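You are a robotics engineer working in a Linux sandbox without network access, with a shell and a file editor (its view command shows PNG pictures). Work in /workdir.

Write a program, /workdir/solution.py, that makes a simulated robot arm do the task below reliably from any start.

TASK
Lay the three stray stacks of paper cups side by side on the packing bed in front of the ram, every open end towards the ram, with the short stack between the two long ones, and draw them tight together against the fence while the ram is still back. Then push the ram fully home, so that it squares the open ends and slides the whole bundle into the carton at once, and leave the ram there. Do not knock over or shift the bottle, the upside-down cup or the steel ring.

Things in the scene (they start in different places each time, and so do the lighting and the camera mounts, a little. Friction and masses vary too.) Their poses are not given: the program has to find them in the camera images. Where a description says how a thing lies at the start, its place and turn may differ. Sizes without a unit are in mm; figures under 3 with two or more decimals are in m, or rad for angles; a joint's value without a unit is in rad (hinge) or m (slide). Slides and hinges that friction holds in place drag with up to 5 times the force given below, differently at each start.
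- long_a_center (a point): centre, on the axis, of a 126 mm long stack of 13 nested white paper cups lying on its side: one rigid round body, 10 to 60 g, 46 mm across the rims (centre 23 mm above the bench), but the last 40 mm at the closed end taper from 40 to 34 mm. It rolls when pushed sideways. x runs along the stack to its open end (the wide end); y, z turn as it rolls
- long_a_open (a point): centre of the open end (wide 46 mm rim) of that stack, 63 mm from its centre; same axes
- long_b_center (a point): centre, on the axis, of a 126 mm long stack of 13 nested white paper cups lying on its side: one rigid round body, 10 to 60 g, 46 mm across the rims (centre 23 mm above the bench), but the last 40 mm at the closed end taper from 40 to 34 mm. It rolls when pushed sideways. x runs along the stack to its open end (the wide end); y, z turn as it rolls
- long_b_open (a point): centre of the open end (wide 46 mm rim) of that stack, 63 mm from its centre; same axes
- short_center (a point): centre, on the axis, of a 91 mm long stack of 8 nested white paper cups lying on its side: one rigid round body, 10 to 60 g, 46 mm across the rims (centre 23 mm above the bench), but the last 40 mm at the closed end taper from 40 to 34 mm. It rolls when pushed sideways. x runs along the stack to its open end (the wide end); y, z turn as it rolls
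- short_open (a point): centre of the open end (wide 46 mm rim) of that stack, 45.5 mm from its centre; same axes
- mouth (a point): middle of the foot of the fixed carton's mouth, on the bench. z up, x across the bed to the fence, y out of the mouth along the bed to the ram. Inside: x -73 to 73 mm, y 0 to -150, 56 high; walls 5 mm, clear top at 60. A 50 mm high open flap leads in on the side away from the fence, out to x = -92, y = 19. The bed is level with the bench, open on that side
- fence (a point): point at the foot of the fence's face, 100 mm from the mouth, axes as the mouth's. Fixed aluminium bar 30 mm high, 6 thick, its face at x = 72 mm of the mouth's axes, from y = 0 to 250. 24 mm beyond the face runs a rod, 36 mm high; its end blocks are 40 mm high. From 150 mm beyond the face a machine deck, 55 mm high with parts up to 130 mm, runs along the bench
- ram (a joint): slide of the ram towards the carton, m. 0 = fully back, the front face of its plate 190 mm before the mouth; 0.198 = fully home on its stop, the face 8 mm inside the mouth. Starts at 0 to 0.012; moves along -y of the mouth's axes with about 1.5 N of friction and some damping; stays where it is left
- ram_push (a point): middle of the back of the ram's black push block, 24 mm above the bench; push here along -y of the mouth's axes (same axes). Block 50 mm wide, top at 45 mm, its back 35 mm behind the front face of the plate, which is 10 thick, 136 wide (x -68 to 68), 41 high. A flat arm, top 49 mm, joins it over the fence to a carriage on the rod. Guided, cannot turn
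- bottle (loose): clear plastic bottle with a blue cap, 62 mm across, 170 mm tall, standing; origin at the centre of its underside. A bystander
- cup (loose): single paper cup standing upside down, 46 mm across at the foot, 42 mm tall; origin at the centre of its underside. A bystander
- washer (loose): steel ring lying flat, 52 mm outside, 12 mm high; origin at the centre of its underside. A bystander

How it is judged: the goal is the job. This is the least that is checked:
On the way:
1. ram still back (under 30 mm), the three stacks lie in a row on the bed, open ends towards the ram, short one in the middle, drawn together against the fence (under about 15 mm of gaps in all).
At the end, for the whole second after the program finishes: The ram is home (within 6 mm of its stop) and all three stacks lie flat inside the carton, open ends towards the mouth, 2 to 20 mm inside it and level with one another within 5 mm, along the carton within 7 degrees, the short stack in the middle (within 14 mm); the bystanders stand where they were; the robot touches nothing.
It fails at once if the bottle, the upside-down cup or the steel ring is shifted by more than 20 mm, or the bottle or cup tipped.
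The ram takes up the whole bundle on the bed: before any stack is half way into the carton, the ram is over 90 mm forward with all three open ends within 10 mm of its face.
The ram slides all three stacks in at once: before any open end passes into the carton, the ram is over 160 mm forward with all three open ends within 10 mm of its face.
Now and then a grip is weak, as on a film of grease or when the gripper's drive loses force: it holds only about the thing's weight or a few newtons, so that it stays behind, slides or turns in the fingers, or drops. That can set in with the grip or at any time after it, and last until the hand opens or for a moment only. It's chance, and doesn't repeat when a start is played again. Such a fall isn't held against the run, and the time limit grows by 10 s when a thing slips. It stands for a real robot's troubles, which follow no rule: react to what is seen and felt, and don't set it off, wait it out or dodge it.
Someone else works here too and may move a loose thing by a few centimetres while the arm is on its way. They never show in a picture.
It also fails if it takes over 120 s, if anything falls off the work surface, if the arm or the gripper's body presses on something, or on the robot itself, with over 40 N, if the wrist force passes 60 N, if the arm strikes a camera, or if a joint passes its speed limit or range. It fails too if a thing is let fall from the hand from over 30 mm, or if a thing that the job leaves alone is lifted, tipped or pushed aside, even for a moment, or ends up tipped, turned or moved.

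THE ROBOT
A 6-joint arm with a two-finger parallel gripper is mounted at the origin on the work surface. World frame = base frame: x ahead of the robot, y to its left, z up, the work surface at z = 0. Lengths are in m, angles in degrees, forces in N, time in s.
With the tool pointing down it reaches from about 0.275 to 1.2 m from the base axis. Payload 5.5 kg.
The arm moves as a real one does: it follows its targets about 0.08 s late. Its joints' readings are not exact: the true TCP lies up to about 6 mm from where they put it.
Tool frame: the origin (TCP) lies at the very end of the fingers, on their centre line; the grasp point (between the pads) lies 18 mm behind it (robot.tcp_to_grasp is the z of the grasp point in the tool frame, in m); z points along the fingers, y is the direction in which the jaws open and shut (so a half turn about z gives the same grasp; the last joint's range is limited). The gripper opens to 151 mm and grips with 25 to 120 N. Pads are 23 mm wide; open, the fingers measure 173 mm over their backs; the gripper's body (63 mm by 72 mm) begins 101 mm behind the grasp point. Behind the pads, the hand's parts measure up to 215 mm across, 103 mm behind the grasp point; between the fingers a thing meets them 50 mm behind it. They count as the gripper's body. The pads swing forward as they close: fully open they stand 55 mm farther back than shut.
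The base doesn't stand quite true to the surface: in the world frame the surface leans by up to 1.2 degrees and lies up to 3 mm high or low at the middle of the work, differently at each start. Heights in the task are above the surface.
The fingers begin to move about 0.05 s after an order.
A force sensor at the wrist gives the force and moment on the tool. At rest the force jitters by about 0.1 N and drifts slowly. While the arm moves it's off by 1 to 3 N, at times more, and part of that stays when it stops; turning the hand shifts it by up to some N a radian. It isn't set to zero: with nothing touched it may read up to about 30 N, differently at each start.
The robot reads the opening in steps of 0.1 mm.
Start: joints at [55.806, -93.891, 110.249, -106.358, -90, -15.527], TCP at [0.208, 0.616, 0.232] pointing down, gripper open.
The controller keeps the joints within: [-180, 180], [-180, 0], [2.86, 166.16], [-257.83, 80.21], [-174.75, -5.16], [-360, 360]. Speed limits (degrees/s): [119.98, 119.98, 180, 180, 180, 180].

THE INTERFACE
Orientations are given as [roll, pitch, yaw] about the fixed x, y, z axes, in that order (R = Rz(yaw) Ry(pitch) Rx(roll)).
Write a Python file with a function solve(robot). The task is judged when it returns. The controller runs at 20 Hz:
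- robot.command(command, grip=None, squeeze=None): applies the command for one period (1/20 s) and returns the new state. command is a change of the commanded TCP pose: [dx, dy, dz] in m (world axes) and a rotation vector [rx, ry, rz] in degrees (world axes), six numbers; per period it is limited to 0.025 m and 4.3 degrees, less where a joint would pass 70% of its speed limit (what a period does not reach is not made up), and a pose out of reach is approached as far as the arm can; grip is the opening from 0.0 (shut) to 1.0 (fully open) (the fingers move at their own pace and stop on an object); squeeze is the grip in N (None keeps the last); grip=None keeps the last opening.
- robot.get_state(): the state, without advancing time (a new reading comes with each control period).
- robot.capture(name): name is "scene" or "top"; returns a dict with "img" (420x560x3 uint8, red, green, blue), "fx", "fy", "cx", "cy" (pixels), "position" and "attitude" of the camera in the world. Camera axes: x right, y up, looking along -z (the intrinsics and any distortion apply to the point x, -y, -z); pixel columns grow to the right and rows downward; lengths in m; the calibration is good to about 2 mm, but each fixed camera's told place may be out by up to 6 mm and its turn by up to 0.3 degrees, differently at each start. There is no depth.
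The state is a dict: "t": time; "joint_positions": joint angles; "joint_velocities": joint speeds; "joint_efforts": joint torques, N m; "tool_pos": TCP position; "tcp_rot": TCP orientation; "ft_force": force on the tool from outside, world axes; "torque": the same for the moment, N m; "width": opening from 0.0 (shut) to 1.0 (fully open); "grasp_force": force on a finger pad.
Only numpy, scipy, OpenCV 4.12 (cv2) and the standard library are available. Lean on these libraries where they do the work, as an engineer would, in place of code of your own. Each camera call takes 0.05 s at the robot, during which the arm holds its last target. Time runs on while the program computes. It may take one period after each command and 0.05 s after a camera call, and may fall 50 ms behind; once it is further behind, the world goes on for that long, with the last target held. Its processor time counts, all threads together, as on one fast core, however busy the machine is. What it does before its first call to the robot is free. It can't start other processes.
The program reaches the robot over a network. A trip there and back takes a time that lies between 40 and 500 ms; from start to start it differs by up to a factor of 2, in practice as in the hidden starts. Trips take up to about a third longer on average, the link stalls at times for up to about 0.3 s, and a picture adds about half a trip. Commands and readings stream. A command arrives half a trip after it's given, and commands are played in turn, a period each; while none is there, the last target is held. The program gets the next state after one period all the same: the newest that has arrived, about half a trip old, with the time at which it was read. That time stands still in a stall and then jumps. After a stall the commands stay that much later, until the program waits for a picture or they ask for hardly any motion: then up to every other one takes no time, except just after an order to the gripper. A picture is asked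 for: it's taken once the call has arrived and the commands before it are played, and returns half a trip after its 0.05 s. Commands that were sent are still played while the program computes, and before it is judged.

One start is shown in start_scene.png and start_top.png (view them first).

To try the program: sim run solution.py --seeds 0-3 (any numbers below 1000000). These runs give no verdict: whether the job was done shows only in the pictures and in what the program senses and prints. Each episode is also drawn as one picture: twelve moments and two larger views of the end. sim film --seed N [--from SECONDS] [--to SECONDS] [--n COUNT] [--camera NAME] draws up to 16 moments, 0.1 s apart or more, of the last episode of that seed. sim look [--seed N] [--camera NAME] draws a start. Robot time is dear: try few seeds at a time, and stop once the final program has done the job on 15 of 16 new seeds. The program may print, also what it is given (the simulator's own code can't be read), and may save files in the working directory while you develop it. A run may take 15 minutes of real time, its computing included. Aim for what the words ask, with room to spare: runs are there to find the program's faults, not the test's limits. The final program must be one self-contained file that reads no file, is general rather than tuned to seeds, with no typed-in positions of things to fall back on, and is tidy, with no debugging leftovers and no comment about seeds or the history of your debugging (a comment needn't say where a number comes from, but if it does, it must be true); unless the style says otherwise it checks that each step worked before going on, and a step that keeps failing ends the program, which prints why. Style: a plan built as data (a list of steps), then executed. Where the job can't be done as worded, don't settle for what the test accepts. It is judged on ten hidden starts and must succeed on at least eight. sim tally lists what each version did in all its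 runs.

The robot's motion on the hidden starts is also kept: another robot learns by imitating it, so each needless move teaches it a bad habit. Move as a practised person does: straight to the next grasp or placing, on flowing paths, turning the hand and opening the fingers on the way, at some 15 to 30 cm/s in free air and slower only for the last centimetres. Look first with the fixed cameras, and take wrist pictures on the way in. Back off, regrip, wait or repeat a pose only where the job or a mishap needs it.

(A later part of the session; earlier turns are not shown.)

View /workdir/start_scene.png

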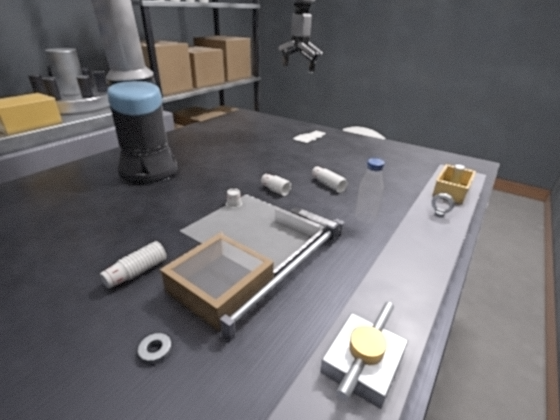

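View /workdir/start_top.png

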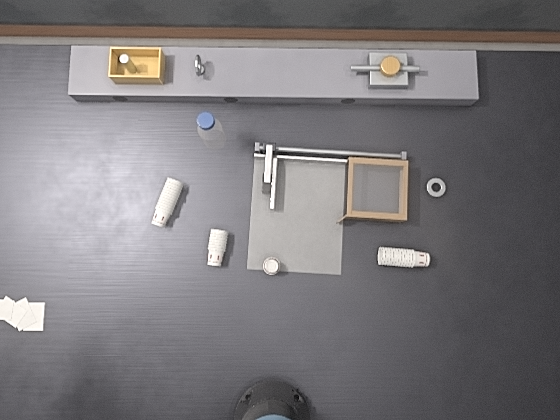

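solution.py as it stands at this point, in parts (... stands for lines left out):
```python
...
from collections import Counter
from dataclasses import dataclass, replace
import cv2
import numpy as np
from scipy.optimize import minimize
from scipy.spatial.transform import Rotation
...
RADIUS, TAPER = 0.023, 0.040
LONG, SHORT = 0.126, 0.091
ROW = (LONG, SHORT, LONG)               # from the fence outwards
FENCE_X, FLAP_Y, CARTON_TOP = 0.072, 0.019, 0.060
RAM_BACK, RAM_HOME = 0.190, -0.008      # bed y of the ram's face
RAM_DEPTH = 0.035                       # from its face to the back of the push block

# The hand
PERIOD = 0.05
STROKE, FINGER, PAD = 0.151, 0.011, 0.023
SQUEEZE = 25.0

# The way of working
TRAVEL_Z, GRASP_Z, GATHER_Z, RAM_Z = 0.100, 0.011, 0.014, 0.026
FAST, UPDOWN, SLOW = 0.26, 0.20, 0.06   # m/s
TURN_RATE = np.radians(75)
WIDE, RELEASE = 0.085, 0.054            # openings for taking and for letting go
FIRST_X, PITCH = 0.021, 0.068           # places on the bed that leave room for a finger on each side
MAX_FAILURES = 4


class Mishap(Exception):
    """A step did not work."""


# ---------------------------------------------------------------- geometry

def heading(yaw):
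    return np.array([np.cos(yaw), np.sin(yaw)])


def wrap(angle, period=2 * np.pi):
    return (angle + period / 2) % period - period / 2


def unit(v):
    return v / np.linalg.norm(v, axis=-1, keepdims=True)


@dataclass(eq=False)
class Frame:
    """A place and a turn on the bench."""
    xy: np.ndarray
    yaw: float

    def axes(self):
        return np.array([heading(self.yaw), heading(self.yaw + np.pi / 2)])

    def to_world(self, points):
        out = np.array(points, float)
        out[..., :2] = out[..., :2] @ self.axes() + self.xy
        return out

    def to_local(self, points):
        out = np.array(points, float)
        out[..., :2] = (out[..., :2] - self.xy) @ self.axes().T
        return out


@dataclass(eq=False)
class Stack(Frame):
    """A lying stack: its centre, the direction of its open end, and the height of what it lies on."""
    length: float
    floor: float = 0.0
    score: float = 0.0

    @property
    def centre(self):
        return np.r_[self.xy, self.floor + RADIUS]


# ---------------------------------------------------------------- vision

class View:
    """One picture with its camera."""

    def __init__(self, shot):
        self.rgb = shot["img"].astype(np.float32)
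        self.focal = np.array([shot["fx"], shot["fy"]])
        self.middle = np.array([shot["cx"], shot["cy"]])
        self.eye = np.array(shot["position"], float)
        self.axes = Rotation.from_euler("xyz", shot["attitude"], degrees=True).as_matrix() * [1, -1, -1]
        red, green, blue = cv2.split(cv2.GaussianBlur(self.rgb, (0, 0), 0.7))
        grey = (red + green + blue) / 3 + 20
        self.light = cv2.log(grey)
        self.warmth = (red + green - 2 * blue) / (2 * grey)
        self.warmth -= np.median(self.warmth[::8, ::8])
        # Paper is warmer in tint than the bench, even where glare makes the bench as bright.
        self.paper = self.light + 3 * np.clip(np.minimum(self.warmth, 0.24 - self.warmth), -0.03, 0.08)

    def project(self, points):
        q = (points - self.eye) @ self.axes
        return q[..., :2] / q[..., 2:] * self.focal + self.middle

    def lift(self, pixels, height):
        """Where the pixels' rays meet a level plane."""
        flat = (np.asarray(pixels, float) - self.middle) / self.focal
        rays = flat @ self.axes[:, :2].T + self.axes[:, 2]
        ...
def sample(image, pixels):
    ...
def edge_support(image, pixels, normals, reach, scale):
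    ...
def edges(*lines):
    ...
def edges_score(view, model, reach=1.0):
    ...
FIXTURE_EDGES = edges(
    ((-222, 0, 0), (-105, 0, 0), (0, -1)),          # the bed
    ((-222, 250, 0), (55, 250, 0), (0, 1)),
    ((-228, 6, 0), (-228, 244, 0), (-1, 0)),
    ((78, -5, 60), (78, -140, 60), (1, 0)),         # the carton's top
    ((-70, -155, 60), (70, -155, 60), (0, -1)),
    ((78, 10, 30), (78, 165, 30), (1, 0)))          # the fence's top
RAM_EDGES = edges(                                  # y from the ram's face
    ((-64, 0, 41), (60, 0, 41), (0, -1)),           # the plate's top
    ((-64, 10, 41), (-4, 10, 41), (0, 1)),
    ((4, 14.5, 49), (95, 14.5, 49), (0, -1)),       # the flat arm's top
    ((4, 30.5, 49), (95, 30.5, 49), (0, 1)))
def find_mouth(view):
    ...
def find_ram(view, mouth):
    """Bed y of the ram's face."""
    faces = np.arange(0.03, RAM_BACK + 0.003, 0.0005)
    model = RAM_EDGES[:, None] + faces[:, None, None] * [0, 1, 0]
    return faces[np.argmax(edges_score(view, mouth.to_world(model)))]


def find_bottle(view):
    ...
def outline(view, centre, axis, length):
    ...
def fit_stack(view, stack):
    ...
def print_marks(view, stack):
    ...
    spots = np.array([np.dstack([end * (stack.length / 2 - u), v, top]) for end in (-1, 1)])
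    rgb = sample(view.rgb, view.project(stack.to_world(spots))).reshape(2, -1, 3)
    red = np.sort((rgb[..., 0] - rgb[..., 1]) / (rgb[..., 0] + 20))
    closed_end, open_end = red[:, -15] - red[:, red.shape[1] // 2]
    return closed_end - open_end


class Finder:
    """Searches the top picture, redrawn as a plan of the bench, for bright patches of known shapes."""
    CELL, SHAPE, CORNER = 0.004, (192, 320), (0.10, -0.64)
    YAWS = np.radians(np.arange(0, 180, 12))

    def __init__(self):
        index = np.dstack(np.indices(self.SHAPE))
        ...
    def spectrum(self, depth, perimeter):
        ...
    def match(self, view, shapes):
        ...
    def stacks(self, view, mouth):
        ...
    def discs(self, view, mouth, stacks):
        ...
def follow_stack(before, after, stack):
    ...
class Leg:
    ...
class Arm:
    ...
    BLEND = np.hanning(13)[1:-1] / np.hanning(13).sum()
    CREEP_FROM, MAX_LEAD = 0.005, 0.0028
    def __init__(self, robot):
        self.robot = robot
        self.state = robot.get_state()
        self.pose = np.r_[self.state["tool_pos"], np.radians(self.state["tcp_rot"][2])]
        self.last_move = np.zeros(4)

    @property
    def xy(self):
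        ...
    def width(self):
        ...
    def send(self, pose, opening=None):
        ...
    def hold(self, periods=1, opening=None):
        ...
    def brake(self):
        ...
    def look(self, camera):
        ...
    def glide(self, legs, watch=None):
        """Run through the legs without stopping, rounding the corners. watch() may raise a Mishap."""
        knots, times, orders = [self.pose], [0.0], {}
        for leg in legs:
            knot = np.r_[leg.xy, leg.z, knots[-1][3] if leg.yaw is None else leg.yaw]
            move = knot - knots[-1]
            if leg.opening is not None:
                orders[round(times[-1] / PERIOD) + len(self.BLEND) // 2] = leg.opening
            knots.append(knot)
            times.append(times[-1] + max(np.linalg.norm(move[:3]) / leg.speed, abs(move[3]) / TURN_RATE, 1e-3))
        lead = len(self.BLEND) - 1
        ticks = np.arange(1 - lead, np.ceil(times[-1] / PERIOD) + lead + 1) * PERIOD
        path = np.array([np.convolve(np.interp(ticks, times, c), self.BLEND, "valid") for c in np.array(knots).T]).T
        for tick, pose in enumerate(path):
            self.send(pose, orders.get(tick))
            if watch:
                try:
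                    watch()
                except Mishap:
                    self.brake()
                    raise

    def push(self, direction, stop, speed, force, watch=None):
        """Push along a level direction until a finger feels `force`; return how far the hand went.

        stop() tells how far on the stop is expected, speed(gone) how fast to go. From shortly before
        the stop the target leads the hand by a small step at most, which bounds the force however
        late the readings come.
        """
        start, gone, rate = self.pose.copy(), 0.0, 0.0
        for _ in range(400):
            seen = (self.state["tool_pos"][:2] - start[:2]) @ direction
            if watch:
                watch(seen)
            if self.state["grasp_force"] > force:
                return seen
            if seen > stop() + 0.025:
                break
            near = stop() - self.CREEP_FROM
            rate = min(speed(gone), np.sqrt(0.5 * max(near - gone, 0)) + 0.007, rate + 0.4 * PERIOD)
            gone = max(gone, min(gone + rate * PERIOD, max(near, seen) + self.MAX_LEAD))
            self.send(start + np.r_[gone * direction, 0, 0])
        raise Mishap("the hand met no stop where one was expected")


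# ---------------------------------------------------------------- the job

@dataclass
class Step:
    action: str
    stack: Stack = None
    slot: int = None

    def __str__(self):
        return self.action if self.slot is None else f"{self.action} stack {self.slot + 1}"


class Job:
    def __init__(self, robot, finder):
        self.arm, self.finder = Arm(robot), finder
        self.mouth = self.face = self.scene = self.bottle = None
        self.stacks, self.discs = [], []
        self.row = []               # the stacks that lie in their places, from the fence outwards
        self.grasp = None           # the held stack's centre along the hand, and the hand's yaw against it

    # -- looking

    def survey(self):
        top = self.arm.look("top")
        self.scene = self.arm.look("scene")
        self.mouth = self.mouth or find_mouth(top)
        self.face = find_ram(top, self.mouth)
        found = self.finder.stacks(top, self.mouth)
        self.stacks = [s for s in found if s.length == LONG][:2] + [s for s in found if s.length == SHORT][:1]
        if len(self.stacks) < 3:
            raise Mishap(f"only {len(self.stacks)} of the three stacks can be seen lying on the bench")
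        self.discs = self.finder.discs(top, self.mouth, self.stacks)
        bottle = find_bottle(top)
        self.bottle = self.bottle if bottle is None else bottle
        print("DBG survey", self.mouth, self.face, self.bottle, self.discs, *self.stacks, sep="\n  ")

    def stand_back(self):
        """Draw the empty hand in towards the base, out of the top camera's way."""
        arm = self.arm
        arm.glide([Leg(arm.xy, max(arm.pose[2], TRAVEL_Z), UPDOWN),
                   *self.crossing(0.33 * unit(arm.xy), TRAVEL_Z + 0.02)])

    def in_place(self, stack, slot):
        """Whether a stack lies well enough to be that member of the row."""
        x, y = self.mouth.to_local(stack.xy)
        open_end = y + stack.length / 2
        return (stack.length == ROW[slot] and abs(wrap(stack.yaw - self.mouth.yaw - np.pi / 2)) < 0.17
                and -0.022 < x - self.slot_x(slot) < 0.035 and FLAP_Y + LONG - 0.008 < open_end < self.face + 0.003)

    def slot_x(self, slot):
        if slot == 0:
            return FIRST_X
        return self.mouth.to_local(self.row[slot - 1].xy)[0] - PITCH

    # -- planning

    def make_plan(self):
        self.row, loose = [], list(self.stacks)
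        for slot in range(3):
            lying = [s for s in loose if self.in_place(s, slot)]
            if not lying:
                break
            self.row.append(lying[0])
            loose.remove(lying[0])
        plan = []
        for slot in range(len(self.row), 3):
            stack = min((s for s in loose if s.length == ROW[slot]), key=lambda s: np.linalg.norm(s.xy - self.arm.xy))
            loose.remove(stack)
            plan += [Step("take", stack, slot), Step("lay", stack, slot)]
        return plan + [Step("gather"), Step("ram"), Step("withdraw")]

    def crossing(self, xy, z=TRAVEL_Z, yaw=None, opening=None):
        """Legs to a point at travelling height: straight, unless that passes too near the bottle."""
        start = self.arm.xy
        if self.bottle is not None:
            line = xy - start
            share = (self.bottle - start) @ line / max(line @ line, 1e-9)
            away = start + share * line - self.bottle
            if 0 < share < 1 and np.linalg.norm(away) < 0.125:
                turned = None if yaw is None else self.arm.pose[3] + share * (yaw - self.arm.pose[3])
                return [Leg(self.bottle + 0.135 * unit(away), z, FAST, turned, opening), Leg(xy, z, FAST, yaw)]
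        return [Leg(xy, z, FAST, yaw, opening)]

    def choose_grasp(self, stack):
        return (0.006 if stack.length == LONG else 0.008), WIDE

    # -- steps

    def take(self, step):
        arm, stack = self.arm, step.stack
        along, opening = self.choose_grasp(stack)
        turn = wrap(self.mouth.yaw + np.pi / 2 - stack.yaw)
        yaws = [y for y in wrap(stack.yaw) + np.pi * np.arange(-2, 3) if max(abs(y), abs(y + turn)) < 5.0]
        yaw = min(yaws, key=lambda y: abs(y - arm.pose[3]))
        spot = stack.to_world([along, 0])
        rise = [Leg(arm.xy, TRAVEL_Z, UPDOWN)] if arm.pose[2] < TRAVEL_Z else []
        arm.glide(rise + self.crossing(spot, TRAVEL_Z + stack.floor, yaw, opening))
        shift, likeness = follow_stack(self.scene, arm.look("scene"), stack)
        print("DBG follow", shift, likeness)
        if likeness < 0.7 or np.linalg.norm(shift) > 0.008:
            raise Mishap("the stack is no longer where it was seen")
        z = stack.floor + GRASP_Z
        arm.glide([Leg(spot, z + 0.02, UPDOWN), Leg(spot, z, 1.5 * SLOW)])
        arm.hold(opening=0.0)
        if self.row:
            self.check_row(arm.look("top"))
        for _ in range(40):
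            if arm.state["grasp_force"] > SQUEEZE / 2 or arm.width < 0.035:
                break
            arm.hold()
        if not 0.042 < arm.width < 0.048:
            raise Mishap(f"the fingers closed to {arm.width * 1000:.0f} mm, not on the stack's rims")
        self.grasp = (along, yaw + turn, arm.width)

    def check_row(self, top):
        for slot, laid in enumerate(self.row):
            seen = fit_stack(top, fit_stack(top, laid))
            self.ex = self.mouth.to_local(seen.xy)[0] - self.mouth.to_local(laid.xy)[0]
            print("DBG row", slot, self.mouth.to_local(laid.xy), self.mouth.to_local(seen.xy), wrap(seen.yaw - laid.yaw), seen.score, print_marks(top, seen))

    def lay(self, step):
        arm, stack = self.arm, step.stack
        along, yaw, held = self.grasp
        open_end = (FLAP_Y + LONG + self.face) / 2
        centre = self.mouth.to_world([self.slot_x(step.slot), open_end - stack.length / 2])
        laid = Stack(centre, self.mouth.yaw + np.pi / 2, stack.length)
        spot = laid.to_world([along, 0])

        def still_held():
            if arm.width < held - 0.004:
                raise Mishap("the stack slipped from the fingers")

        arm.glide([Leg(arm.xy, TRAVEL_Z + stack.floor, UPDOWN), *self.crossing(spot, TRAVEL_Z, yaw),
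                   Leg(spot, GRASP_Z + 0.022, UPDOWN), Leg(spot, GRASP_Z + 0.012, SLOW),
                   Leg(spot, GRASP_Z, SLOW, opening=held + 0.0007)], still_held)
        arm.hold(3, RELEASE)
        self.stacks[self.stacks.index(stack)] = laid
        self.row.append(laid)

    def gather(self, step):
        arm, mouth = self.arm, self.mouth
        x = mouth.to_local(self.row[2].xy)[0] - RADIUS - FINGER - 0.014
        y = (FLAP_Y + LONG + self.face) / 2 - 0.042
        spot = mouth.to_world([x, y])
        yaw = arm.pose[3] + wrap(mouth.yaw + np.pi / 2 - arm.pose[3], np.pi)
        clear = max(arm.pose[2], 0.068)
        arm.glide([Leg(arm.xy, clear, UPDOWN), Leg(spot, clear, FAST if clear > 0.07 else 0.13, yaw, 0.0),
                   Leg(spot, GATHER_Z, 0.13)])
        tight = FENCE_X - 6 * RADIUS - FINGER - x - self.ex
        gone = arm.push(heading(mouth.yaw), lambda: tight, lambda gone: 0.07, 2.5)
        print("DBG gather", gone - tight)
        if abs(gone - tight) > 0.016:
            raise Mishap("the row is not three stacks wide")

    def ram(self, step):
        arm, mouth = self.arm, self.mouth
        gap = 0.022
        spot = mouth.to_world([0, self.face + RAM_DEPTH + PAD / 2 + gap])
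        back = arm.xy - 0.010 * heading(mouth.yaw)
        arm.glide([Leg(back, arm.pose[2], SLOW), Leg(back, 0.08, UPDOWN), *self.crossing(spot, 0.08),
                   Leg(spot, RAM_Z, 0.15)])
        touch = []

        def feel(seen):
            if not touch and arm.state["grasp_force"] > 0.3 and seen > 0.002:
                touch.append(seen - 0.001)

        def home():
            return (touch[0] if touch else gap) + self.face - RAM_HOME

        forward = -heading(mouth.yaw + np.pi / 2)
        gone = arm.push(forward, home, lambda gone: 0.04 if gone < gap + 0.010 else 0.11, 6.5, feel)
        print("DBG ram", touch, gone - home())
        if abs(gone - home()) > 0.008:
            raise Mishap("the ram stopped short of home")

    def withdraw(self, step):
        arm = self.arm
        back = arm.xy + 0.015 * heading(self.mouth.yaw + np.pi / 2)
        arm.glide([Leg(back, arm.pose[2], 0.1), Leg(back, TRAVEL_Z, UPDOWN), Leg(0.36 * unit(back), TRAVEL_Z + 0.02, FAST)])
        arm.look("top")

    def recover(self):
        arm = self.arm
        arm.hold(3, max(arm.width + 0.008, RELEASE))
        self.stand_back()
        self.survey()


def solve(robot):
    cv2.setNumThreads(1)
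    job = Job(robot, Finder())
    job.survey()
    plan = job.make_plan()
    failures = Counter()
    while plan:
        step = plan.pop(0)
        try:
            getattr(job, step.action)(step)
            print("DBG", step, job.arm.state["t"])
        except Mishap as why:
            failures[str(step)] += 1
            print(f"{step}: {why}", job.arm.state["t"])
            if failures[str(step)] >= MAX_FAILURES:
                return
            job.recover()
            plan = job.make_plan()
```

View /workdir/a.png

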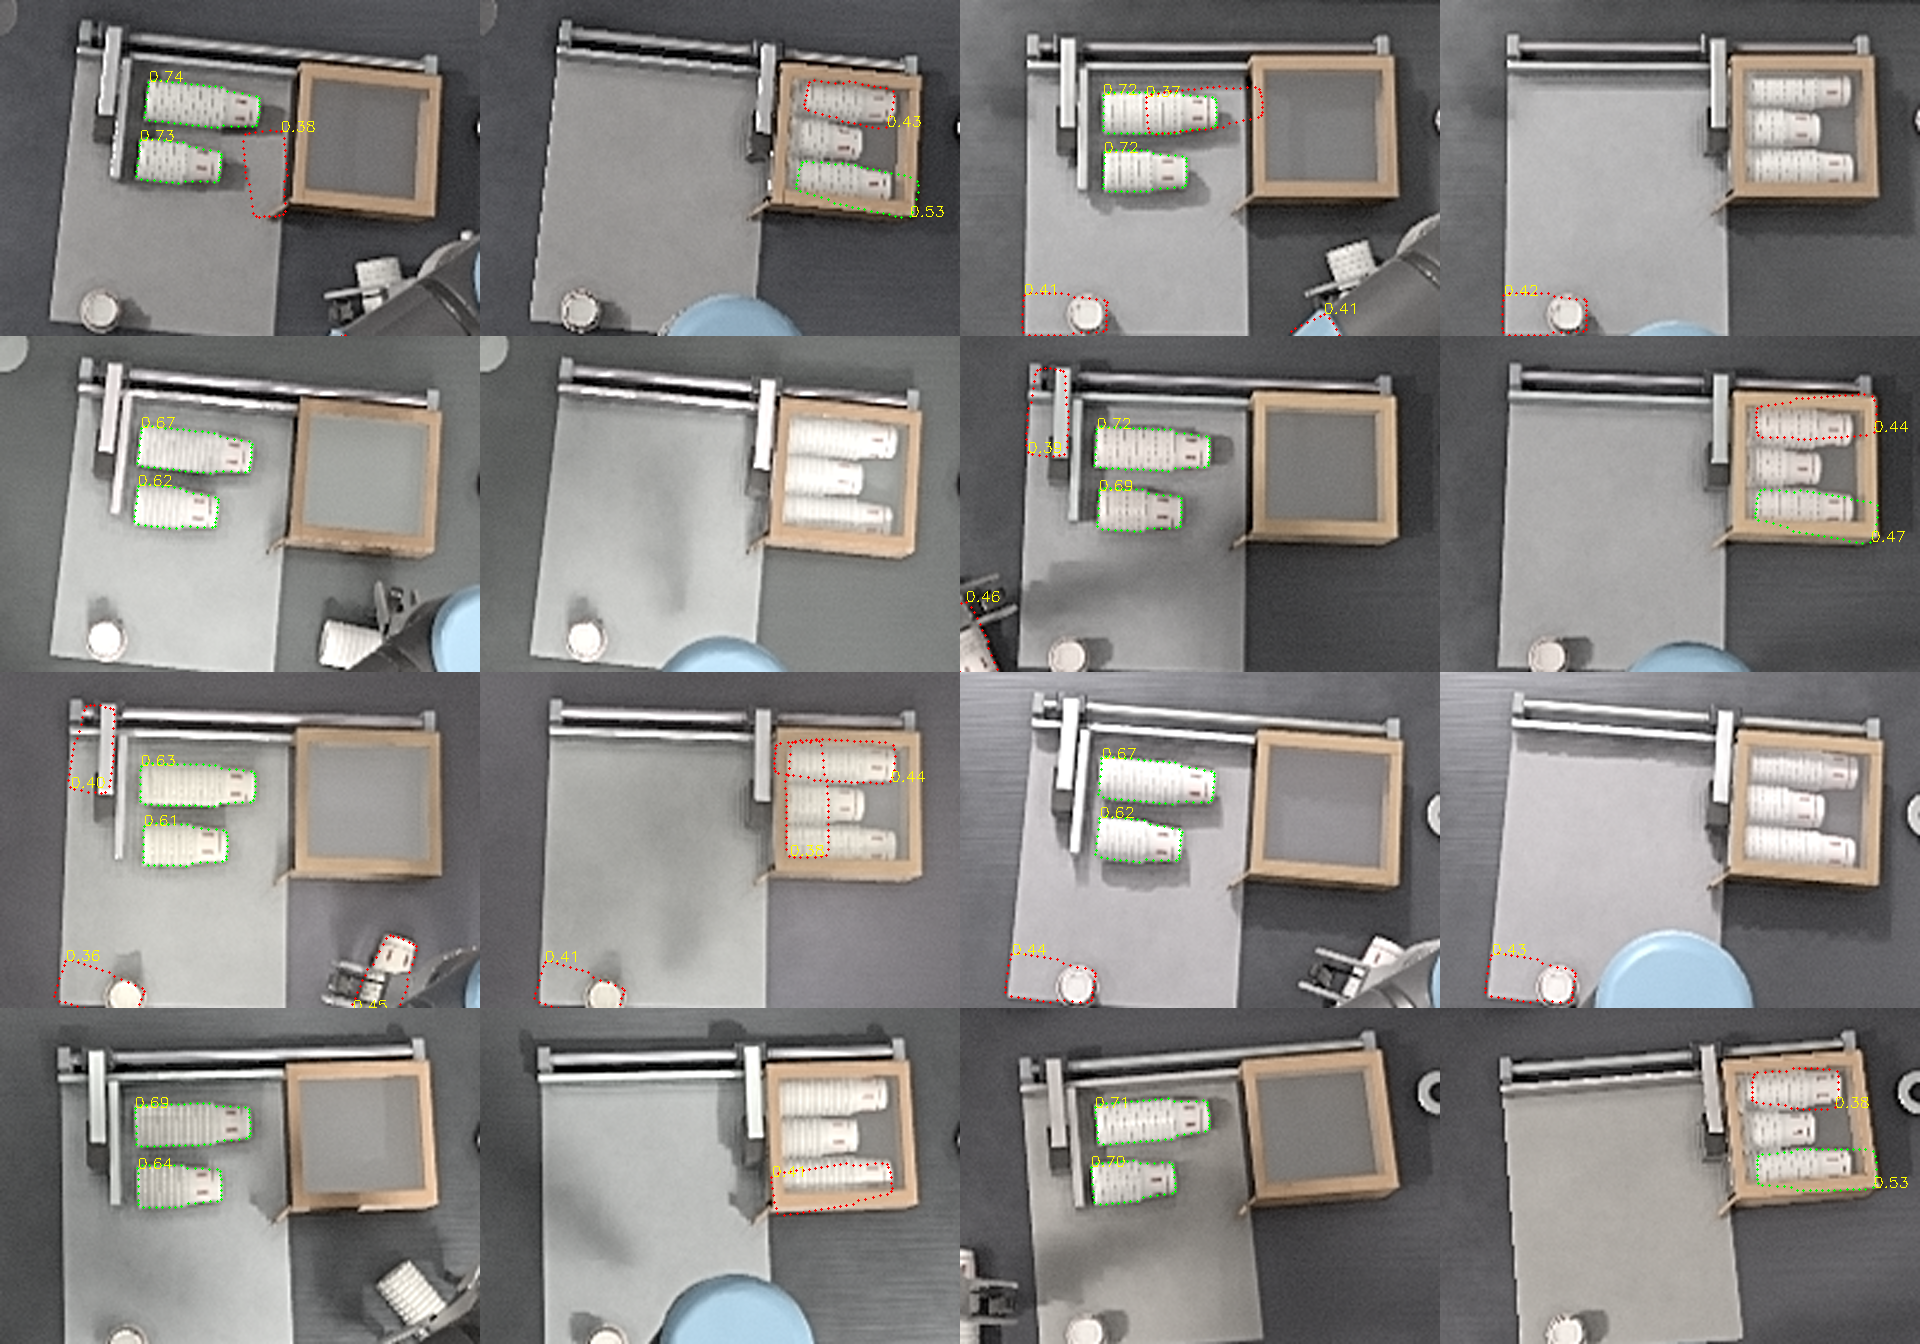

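```bash
cd /workdir; python3 - <<'E'
s=open('solution.py').read()
a=s.index("# ---------------------------------------------------------------- the job")
s=s[:a]+'''# ---------------------------------------------------------------- the job

@dataclass
class Step:
    """action names a method of Job. A stack without a slot in the row is only put out of the way."""
    action: str
    stack: Stack = None
    slot: int = None

    def __str__(self):
        if self.stack is None:
            return self.action
        return f"{self.action} " + ("a stack that is in the way" if self.slot is None else f"stack {self.slot + 1}")


@dataclass
class Grasp:
    """How the held stack was taken."""
    axis: np.ndarray    # its direction as it lay
    along: float        # the hand's commanded place along it
    hand_yaw: float     # the hand's yaw less the stack's
    z: float            # the hand's commanded height above what the stack lay on
    width: float


class Job:
    """What is known of the bench, and the steps. Places are as the top camera tells them."""

    def __init__(self, robot, finder):
        self.arm, self.finder = Arm(robot), finder
        self.start = self.arm.pose.copy()
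        self.mouth = self.face = self.scene = self.bottle = self.grasp = None
        self.stacks, self.first_seen, self.discs = [], [], []
        self.row = []                   # the stacks that lie in their slots, from the fence outwards
        self.gathered = False
        self.grasp_z = GRASP_Z
        self.offset = np.zeros(2)       # where the camera sees the hand, less where it was sent
        self.sightings, self.unchecked = [], None

    # -- what is where

    def obstacles(self, but=None):
        parts = [Block.on_bed(self.mouth, *part) for part in fixture_parts(self.face)]
        parts += [Block(s.xy, s.yaw, (s.length / 2, RADIUS), s.floor + 2 * RADIUS) for s in self.stacks if s is not but]
        parts += [Block(xy, 0.0, (0.0, 0.0), 0.042, 0.026) for xy in self.discs]
        return parts + ([] if self.bottle is None else [Block(self.bottle, 0.0, (0.0, 0.0), 0.170, 0.031)])

    def rest_height(self, stack):
        """How high the fixture holds up the middle of a stack that has fallen onto it."""
        along = np.linspace(-1, 1, 21) * (stack.length / 2 - 0.008)
        points = stack.to_world(np.c_[along, 0 * along])
        parts = [Block.on_bed(self.mouth, *part) for part in fixture_parts(self.face)]
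        heights = np.max([part.top * (part.distance(points) <= 0) for part in parts], axis=0)
        behind, ahead = along[:10, None], along[11:]
        return np.max((heights[:10, None] * ahead - heights[11:] * behind) / (ahead - behind))

    def open_end_y(self):
        """Bed y for the open ends: the long stacks then lie between the flap and the ram."""
        return (FLAP_Y + LONG + self.face) / 2 - 0.002

    def slot_x(self, slot):
        return FIRST_X if slot == 0 else self.mouth.to_local(self.row[slot - 1].xy)[0] - PITCH

    def in_slot(self, stack, slot):
        x, y = self.mouth.to_local(stack.xy)
        return (stack.length == ROW[slot] and stack.floor == 0
                and abs(wrap(stack.yaw - self.mouth.yaw - np.pi / 2)) < 0.14
                and max(FIRST_X - slot * PITCH - 0.018, self.slot_x(slot) - 0.025) < x < self.slot_x(slot) + 0.04
                and FLAP_Y + LONG - (0.025 if slot < 2 else 0.002) < y + stack.length / 2 < self.face + 0.003)

    def in_the_way(self, stack):
        lane = Block.on_bed(self.mouth, FIRST_X - 2 * PITCH - 0.06, FENCE_X, 0.01, self.face, 0.0)
        return lane.distance(stack.to_world(np.outer([-0.4, 0, 0.4], [stack.length, 0]))).min() < RADIUS

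    def learn_offset(self, seen):
        """Least squares for the offset, from where the stacks were put down and where they were then seen."""
        _, expected, effect = self.unchecked
        self.sightings.append((self.mouth.axes() @ effect, self.mouth.axes() @ (seen.xy - expected)))
        noise = np.array([0.001, 0.003])
        rows = np.vstack([np.eye(2) / 0.005] + [m / noise[:, None] for m, _ in self.sightings])
        misses = np.concatenate([np.zeros(2)] + [miss / noise for _, miss in self.sightings])
        self.offset = np.linalg.lstsq(rows, misses, rcond=None)[0]

    def check_row(self, top):
        """See that the stacks laid so far still lie in their slots."""
        for slot, laid in enumerate(self.row):
            seen = fit_stack(top, fit_stack(top, laid))
            print("DBG row", slot, self.mouth.to_local(laid.xy), self.mouth.to_local(seen.xy), wrap(seen.yaw - laid.yaw), seen.score, self.offset)
            if seen.score < MIN_SCORE or not self.in_slot(seen, slot):
                raise Mishap(f"stack {slot + 1} does not lie in its place on the bed")
            if self.unchecked and self.unchecked[0] is laid:
                self.learn_offset(seen)
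            laid.xy, laid.yaw = seen.xy, seen.yaw
        self.unchecked = None

    # -- planning

    def make_plan(self):
        self.row, loose = [], list(self.stacks)
        while len(self.row) < 3 and (lying := [s for s in loose if self.in_slot(s, len(self.row))]):
            self.row.append(lying[0])
            loose.remove(lying[0])
        loose.sort(key=lambda s: (-s.floor, not self.in_the_way(s), np.linalg.norm(s.xy - self.arm.xy)))
        moves = []
        for slot in range(len(self.row), 3):
            moves.append((next(s for s in loose if s.length == ROW[slot]), slot))
            loose.remove(moves[-1][0])
        blocking = [stack for stack, _ in moves[1:] if self.in_the_way(stack)]
        if blocking:
            return [Step("take", blocking[0]), Step("lay", blocking[0]), Step("stand_back"), Step("survey")]
        plan = [Step(action, stack, slot) for stack, slot in moves for action in ("take", "lay")]
        return plan + [Step("gather"), Step("ram"), Step("withdraw")]

    def crossing(self, xy, z, yaw=None, opening=None):
        """Legs to a point up in the free air: straight, unless that passes too near the bottle."""
        start = self.arm.xy
        if self.bottle is not None:
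            line = xy - start
            share = (self.bottle - start) @ line / max(line @ line, 1e-9)
            away = start + share * line - self.bottle
            if 0 < share < 1 and np.linalg.norm(away) < 0.12:
                turned = None if yaw is None else self.arm.pose[3] + share * (yaw - self.arm.pose[3])
                return [Leg(self.bottle + 0.13 * unit(away), z, FAST, turned, opening), Leg(xy, z, FAST, yaw)]
        return [Leg(xy, z, FAST, yaw, opening)]

    def choose_grasp(self, stack, others):
        """The place along the stack, near its centre of mass, and the opening that give the fingers most room."""
        best, choice = 0.001, None
        rims_begin = TAPER - stack.length / 2
        for along in 0.007 + np.array([0, 0.008, -0.008, 0.016, -0.016, 0.024]):
            if along < rims_begin + 0.004:
                continue
            for opening in (WIDE, 0.086, 0.074, 0.064, 0.056):
                reach = opening / 2
                fingers = footprint(along, PAD / 2, RADIUS + 0.007, reach + FINGER)
                knuckles = footprint(along, PAD, reach, reach + 0.032)
                room = reach - RADIUS
                for block in others:
                    if block.top > stack.floor + 0.005:
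                        part = knuckles if block.top > stack.floor + 0.055 else fingers
                        room = min(room, block.distance(stack.to_world(np.vstack([fingers, part]))).min())
                merit = room - 0.25 * abs(along - 0.007) * min(1.0, room / 0.01)
                if merit > best:
                    best, choice = merit, (along, opening)
                if room > 0.015:
                    return along, opening
        if choice is None:
            raise Mishap("there is no room for the fingers beside the stack")
        return choice

    def place_for(self, step):
        """Where the held stack is to lie."""
        length = step.stack.length
        if step.slot is not None:
            centre = self.mouth.to_world([self.slot_x(step.slot), self.open_end_y() - length / 2])
            return Stack(centre, self.mouth.yaw + np.pi / 2, length)
        others = [s.xy for s in self.stacks if s is not step.stack]
        free = max(self.first_seen, key=lambda s: np.linalg.norm(s.xy - others, axis=1).min())
        return Stack(free.xy, free.yaw, length)

    # -- steps

    def survey(self, step):
        """Look over the whole bench and return the steps that remain."""
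        top = self.arm.look("top")
        self.mouth = self.mouth or find_mouth(top)
        self.face = find_ram(top, self.mouth)
        if self.gathered:
            return [Step("ram"), Step("withdraw")]
        if self.face < RAM_BACK - 0.028:
            raise Mishap("the ram is not back")
        self.scene = self.arm.look("scene")
        found = self.finder.stacks(top, self.mouth)
        stacks = [s for s in found if s.length == LONG][:2] + [s for s in found if s.length == SHORT][:1]
        if len(stacks) < 3:
            raise Mishap(f"only {len(stacks)} of the three stacks can be seen lying down")
        for stack in stacks:
            pixel = top.project(stack.centre)
            for _ in range(2):
                stack.floor = self.rest_height(stack)
                stack.xy = top.lift(pixel, stack.centre[2])
        self.stacks, self.unchecked = stacks, None
        self.first_seen = self.first_seen or [replace(s) for s in stacks]
        self.discs = self.finder.discs(top, self.mouth, stacks)
        bottle = find_bottle(top)
        self.bottle = self.bottle if bottle is None else bottle
        print("DBG survey", self.face, [(self.mouth.to_local(s.xy), round(np.degrees(wrap(s.yaw - self.mouth.yaw))), s.length, round(s.floor, 3), round(float(s.score), 2)) for s in stacks])
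        return self.make_plan()

    def rise(self, height=TRAVEL_Z):
        """A leg straight up, if the hand is lower than that."""
        return [Leg(self.arm.xy, height, UPDOWN)] if self.arm.pose[2] < height - 0.005 else []

    def stand_back(self, step):
        """Let go, and draw the hand in towards the base, out of the top camera's way."""
        arm = self.arm
        if arm.pose[2] < TRAVEL_Z / 2 and 0.03 < arm.width < RELEASE - 0.002:
            arm.hold(3, RELEASE)
        arm.glide(self.rise() + self.crossing(0.33 * unit(arm.xy), max(arm.pose[2], TRAVEL_Z)))

    def stand_aside(self, step):
        """Go back to where the hand began, from where the arm hides nothing."""
        if np.linalg.norm(self.arm.xy - self.start[:2]) > 0.01:
            by_way_of = 0.42 * unit(unit(self.arm.xy) + unit(self.start[:2]))
            self.arm.glide([Leg(by_way_of, self.start[2], FAST), Leg(self.start[:2], self.start[2], FAST)])

    def take(self, step):
        arm, stack = self.arm, step.stack
        others = self.obstacles(but=stack)
        along, opening = self.choose_grasp(stack, others)
        turn = wrap(self.place_for(step).yaw - stack.yaw)
        yaws = [y for y in wrap(stack.yaw) + np.pi * np.arange(-2, 3) if max(abs(y), abs(y + turn)) < MAX_YAW]
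        yaw = min(yaws, key=lambda y: abs(y - arm.pose[3]))
        spot, above = stack.to_world([along, 0]) - self.offset, TRAVEL_Z + stack.floor
        arm.glide(self.rise(above) + self.crossing(spot, above, yaw, opening))

        shift, likeness = follow_stack(self.scene, arm.look("scene"), stack)
        print("DBG follow", shift, likeness, along, opening)
        moved = np.linalg.norm(shift)
        if likeness < (0.7 if moved < 0.004 else 0.85) or moved > 0.06:
            raise Mishap("the stack no longer lies as it was seen")
        legs = []
        if moved >= 0.004:
            stack = replace(stack, xy=stack.xy + shift)
            along, opening = self.choose_grasp(stack, others)
            spot = stack.to_world([along, 0]) - self.offset
            legs = [Leg(spot, above - 0.02, UPDOWN, opening=opening)]
        z = stack.floor + self.grasp_z
        arm.glide(legs + [Leg(spot, z + 0.02, UPDOWN), Leg(spot, z, 1.5 * SLOW)])

        lift_before = arm.state["ft_force"][2]
        arm.hold(opening=0.0)
        top = arm.look("top") if self.row else None
        for _ in range(40):
            force = arm.state["grasp_force"]
            if force > SQUEEZE / 2 or arm.width < 0.035 or (force > 0.5 and arm.width < 2 * RADIUS + 0.0003):
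                break
            arm.hold()
        if arm.width > 2 * RADIUS + 0.002 and arm.state["ft_force"][2] - lift_before > 12:
            self.grasp_z += 0.006
            raise Regrasp("the closing fingers met the bench")
        if abs(arm.width - 2 * RADIUS) > 0.004:
            raise Mishap(f"the fingers closed to {arm.width * 1000:.0f} mm, not on the stack's rims")
        if top:
            self.check_row(top)
        self.grasp = Grasp(heading(stack.yaw), stack.to_local(spot)[0], yaw - stack.yaw, self.grasp_z, arm.width)

    def lay(self, step):
        arm, grasp, laid = self.arm, self.grasp, self.place_for(step)
        taken_at = arm.xy
        yaw = arm.pose[3] + wrap(laid.yaw + grasp.hand_yaw - arm.pose[3])
        # The offset shifts the stack with the hand here, and shifted the hand along the stack at the grasp.
        effect = np.eye(2) - np.outer(heading(laid.yaw), grasp.axis)
        unshifted = laid.xy - effect @ self.offset
        spot = unshifted + grasp.along * heading(laid.yaw)

        def still_held():
            if arm.width < grasp.width - 0.004:
                if np.linalg.norm(arm.state["tool_pos"][:2] - taken_at) < 0.005:
                    raise Regrasp("the stack stayed behind")
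                raise Mishap("the stack slipped from the fingers")

        # The grip eases for the last centimetre, so that the bed can push the stack up between the pads.
        eased = min(grasp.width + 0.0007, 2 * RADIUS - 0.0003)
        above = TRAVEL_Z + step.stack.floor / 2
        arm.glide([Leg(taken_at, above, UPDOWN), *self.crossing(spot, TRAVEL_Z, yaw),
                   Leg(spot, grasp.z + 0.022, UPDOWN), Leg(spot, grasp.z + 0.012, SLOW),
                   Leg(spot, grasp.z - 0.002, SLOW, opening=eased)], still_held)
        arm.hold(3, RELEASE)
        still_held()
        self.stacks[self.stacks.index(step.stack)] = laid
        if step.slot is not None:
            self.row.append(laid)
            self.unchecked = (laid, unshifted, effect)

    def gather(self, step):
        """Roll the row against the fence with the backs of the shut fingers; its width is the check."""
        arm, mouth = self.arm, self.mouth
        x = mouth.to_local(self.row[2].xy)[0] - RADIUS - FINGER - 0.015
        spot = mouth.to_world([x, self.open_end_y() - 0.040]) - self.offset
        yaw = arm.pose[3] + wrap(mouth.yaw + np.pi / 2 - arm.pose[3], np.pi)
        hop = arm.pose[2] < HOP_Z
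        above = max(arm.pose[2], HOP_Z)
        arm.glide([*self.rise(HOP_Z), Leg(spot, above, 0.14 if hop else FAST, yaw, 0.0), Leg(spot, GATHER_Z, 0.14)])
        across = [miss[0] for _, miss in self.sightings]
        doubt = np.ptp(across) if len(across) > 1 else 0.004 if across else 0.010
        tight = FENCE_X - 6 * RADIUS - FINGER - x
        gone = arm.push(heading(mouth.yaw), lambda: tight - doubt, lambda gone: 0.07, 2.5)
        print("DBG gather", gone - tight, doubt)
        if abs(gone - tight) > 0.007 + doubt:
            raise Mishap(f"the row is {(tight - gone) * 1000:+.0f} mm off the width of three stacks")
        self.gathered = True

    def ram(self, step):
        """Push the ram to its stop. Where the fingers first touch it tells where the stop must be."""
        arm, mouth = self.arm, self.mouth
        gap, travel = 0.020, self.face - RAM_HOME
        spot = mouth.to_world([0, self.face + RAM_DEPTH + PAD / 2 + gap]) - self.offset
        above = max(arm.pose[2], HOP_Z + 0.01)
        arm.glide([*arm.back_off(), Leg(arm.clear_xy(), above, UPDOWN), *self.crossing(spot, above),
                   Leg(spot, RAM_Z, 0.15)])
        touch = []

        def feel(seen):
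            if not touch and seen > 0.002 and arm.state["grasp_force"] > 0.3:
                touch.append(seen - 0.001)

        def home():
            return (touch[0] if touch else gap - 0.008) + travel

        gone = arm.push(-heading(mouth.yaw + np.pi / 2), home,
                        lambda gone: 0.045 if gone < gap + 0.008 else 0.12, 6.5, feel)
        print("DBG ram", touch, gone - home())
        if gone < home() - 0.006:
            raise Mishap(f"the ram stopped {(home() - gone) * 1000:.0f} mm short of home")

    def withdraw(self, step):
        """Leave the ram, and see that it is home with the three stacks in the carton."""
        arm = self.arm
        arm.glide([*arm.back_off(), Leg(arm.clear_xy(), TRAVEL_Z, UPDOWN), Leg(0.38 * unit(arm.xy), TRAVEL_Z + 0.02, FAST)])
        top = arm.look("top")
        short_by = find_ram(top, self.mouth) - RAM_HOME
        print("DBG end", short_by)
        if short_by > 0.005:
            raise Mishap(f"the ram stands {short_by * 1000:.0f} mm short of home")
        if not packed(top, self.mouth):
            raise Mishap("the three stacks do not show in the carton as they should")


def solve(robot):
    cv2.setNumThreads(1)
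    job = Job(robot, Finder())
    plan, failures = [Step("survey")], Counter()
    while plan:
        step = plan.pop(0)
        try:
            plan = (getattr(job, step.action)(step) or []) + plan
        except Mishap as why:
            print(f"{job.arm.state['t']:.1f} s, {step}: {why}")
            failures[str(step)] += 1
            if failures[str(step)] >= MAX_FAILURES:
                print(f"Giving up: '{step}' failed {MAX_FAILURES} times.")
                return
            if isinstance(why, Regrasp):
                plan = [replace(step, action="take")] + [step] * (step.action == "lay") + plan
            else:
                plan = [Step("stand_aside" if step.action == "survey" else "stand_back"), Step("survey")]
    print("Done: the ram is home and the three stacks lie in the carton.")
'''
s=s.replace('''class Mishap(Exception):
    """A step did not work."""
''','''class Mishap(Exception):
    """A step did not work."""


class Regrasp(Mishap):
    """The stack was not taken, but should still lie about where it did."""
''')
s=s.replace('''# ---------------------------------------------------------------- vision
''','''@dataclass(eq=False)
class Block(Frame):
    """An obstacle: a rectangle, grown by a radius, and its height."""
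    half: tuple
    top: float
    radius: float = 0.0

    @classmethod
    def on_bed(cls, mouth, x0, x1, y0, y1, top):
        return cls(mouth.to_world([(x0 + x1) / 2, (y0 + y1) / 2]), mouth.yaw, ((x1 - x0) / 2, (y1 - y0) / 2), top)

    def distance(self, points):
        return np.linalg.norm(np.maximum(np.abs(self.to_local(points)) - self.half, 0), axis=-1) - self.radius


def fixture_parts(face):
    """The fixture's parts as (x0, x1, y0, y1, top) on the bed, with the ram's face at y = face."""
    return [(-0.078, 0.078, -0.155, 0.0, CARTON_TOP),                   # carton
            (-0.092, -0.073, 0.0, FLAP_Y, 0.050),                       # flap
            (FENCE_X, FENCE_X + 0.006, 0.0, 0.250, 0.030),              # fence
            (0.090, 0.106, -0.155, 0.250, 0.038),                       # rod
            (-0.068, 0.068, face, face + 0.010, 0.041),                 # ram plate
            (-0.025, 0.110, face + 0.010, face + RAM_DEPTH, 0.049),     # push block, arm and carriage
            (FENCE_X + 0.150, 0.400, -0.600, 0.700, 0.130)]             # machine deck


def footprint(along, half_length, inner, outer):
    """Points that cover a rectangle on each side of a stack, in the stack's axes."""
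    across = np.linspace(inner, outer, 7)
    return np.dstack(np.meshgrid(along + np.linspace(-1, 1, 5) * half_length, np.r_[across, -across])).reshape(-1, 2)


# ---------------------------------------------------------------- vision
''')
s=s.replace("np.arange(0.03, RAM_BACK + 0.003, 0.0005)","np.arange(RAM_HOME - 0.004, RAM_BACK + 0.003, 0.0005)")
s=s.replace('''TRAVEL_Z, GRASP_Z, GATHER_Z, RAM_Z = 0.100, 0.011, 0.014, 0.026''','''TRAVEL_Z, HOP_Z = 0.100, 0.070          # TCP heights with a stack in the hand, and just over the row
GRASP_Z, GATHER_Z, RAM_Z = 0.011, 0.014, 0.026''')
s=s.replace("WIDE, RELEASE = 0.085, 0.054 ","WIDE, RELEASE = 0.098, 0.054 ").replace("FIRST_X, PITCH = 0.021","FIRST_X, PITCH = 0.020").replace("MAX_FAILURES = 4","MIN_SCORE = 0.45                        # how well a stack's outline must fit the picture\nMAX_FAILURES = 4")
s=s.replace("SQUEEZE = 25.0\n","SQUEEZE = 25.0\nMAX_YAW = np.radians(280)               # keeps the last joint well inside its range\n")
s=s.replace('''class Finder:''','''def packed(view, mouth):
    """Whether the closed ends of long, short and long show through the carton's top where they should."""
    for x, length in zip((0.048, 0.002, -0.044), ROW):
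        along = RAM_HOME - length + np.linspace(-0.012, 0.012, 25)
        points = np.array([[(x + dx, y, 0.033) for y in along] for dx in (-0.008, 0.0, 0.008)])
        profile = sample(view.light, view.project(mouth.to_world(points))).mean(axis=0)
        if profile[-8:].max() - profile[:12].min() < 0.12:
            return False
    return True


class Finder:''')
s=s.replace('''        self.last_move = np.zeros(4)
''','''        self.last_move = np.zeros(4)
        self.pressing = None    # the direction in which the fingers press on something after a push
''')
s=s.replace('''        knots, times, orders = [self.pose], [0.0], {}
''','''        if self.pressing is not None:
            # Come away from what was pushed before rising, so as not to drag it.
            clear = self.xy - 0.012 * self.pressing
            legs = [Leg(clear, self.pose[2], 0.08), replace(legs[0], xy=clear), *legs[1:]]
            self.pressing = None
        knots, times, orders = [self.pose], [0.0], {}
''')
s=s.replace('''        start, gone, rate = self.pose.copy(), 0.0, 0.0
''','''        start, gone, rate = self.pose.copy(), 0.0, 0.0
        self.pressing = direction
''')
s=s.replace('''        arm.glide([*arm.back_off(), Leg(arm.clear_xy(), above, UPDOWN), *self.crossing(spot, above),
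                   Leg(spot, RAM_Z, 0.15)])''','''        arm.glide([*self.rise(above), *self.crossing(spot, above), Leg(spot, RAM_Z, 0.15)])''')
s=s.replace("[*arm.back_off(), Leg(arm.clear_xy(), TRAVEL_Z, UPDOWN), Leg(0.38","[*self.rise(), Leg(0.38")
open('solution.py','w').write(s)
E
cat > t7.py <<'E'
import pickle,sys,cv2,numpy as np,dbg,glob,time,solution as V
np.set_printoptions(precision=3,suppress=True,linewidth=200)
F=V.Finder()
for f in sorted(glob.glob('logs/s*.pkl')):
    log,pics=pickle.load(open(f,'rb')); v0=V.View(pics[0][1]); m=V.find_mouth(v0)
    tops=[V.View(p[1]) for p in pics if p[0]=='top']; v=tops[-1]
    o=[]
    for x,L in zip((.048,.002,-.044),V.ROW):
        al=V.RAM_HOME-L+np.linspace(-.012,.012,25)
        P=np.array([[(x+dx,y,.033) for y in al] for dx in(-.008,0,.008)])
        for w in (v,v0):
            pr=V.sample(w.light,w.project(m.to_world(P))).mean(0); o.append(pr[-8:].max()-pr[:12].min())
    print(f,'%.4f'%V.find_ram(v,m),V.packed(v,m),np.array(o[::2]),np.array(o[1::2]),'bottle',V.find_bottle(v0),V.find_bottle(v),F.discs(v0,m,F.stacks(v0,m)[:3]).ravel(),F.discs(v,m,[]).ravel()[:8])
E
python3 t7.py
```

```text
logs/s0.pkl 0.1220 False [0.095 0.006 0.092] [0.088 0.002 0.09 ] bottle [0.76  0.157] [0.76  0.157] [ 0.408  0.032  0.592 -0.396] [ 0.408  0.032  0.592 -0.396]
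logs/s1.pkl 0.1580 False [0.046 0.016 0.068] [0.052 0.007 0.074] bottle [0.725 0.323] [0.724 0.323] [ 0.42   0.144  0.684 -0.276] [ 0.42   0.144  0.684 -0.276]
logs/s2.pkl -0.0100 True [0.617 0.588 0.618] [0.047 0.004 0.079] bottle [0.752 0.142] [0.752 0.142] [ 0.1    0.272  0.1    0.48   0.404  0.008  0.616 -0.44   0.864  0.48 ] [ 0.1    0.232  0.1    0.484  0.404  0.008  0.616 -0.44 ]
logs/s3.pkl -0.0090 True [0.605 0.619 0.546] [0.034 0.011 0.069] bottle [0.756 0.189] [0.756 0.189] [ 0.44  -0.004  0.664 -0.416  0.86   0.348] [ 0.44   0.     0.664 -0.416  0.86   0.304  0.86   0.352]
logs/s4.pkl -0.0085 True [0.493 0.407 0.359] [0.078 0.001 0.052] bottle [0.75  0.173] [0.75  0.172] [ 0.404  0.044  0.584 -0.4  ] [ 0.404  0.044  0.584 -0.4  ]
logs/s5.pkl -0.0100 True [0.581 0.6   0.586] [0.046 0.004 0.071] bottle [0.743 0.181] [0.743 0.18 ] [ 0.404  0.028  0.628 -0.42 ] [ 0.404  0.028  0.628 -0.42 ]
logs/s6.pkl -0.0085 True [0.405 0.391 0.349] [0.042 0.008 0.046] bottle [0.739 0.164] [0.739 0.164] [ 0.408 -0.024  0.632 -0.46 ] [ 0.404 -0.024  0.632 -0.46 ]
logs/s7.pkl -0.0085 True [0.459 0.528 0.509] [0.031 0.014 0.058] bottle [0.71  0.214] [0.71  0.214] [ 0.376  0.028  0.572 -0.376] [ 0.376  0.028  0.572 -0.376]
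logs/s8.pkl -0.0095 True [0.559 0.534 0.464] [0.029 0.055 0.04 ] bottle [0.652 0.257] [0.652 0.257] [ 0.324  0.056  0.56  -0.356] [ 0.324  0.056  0.56  -0.356]
logs/s9.pkl -0.0095 True [0.621 0.618 0.639] [0.054 0.014 0.06 ] bottle [0.754 0.185] [0.754 0.185] [ 0.436  0.012  0.7   -0.4  ] [ 0.436  0.012  0.7   -0.4  ]
```

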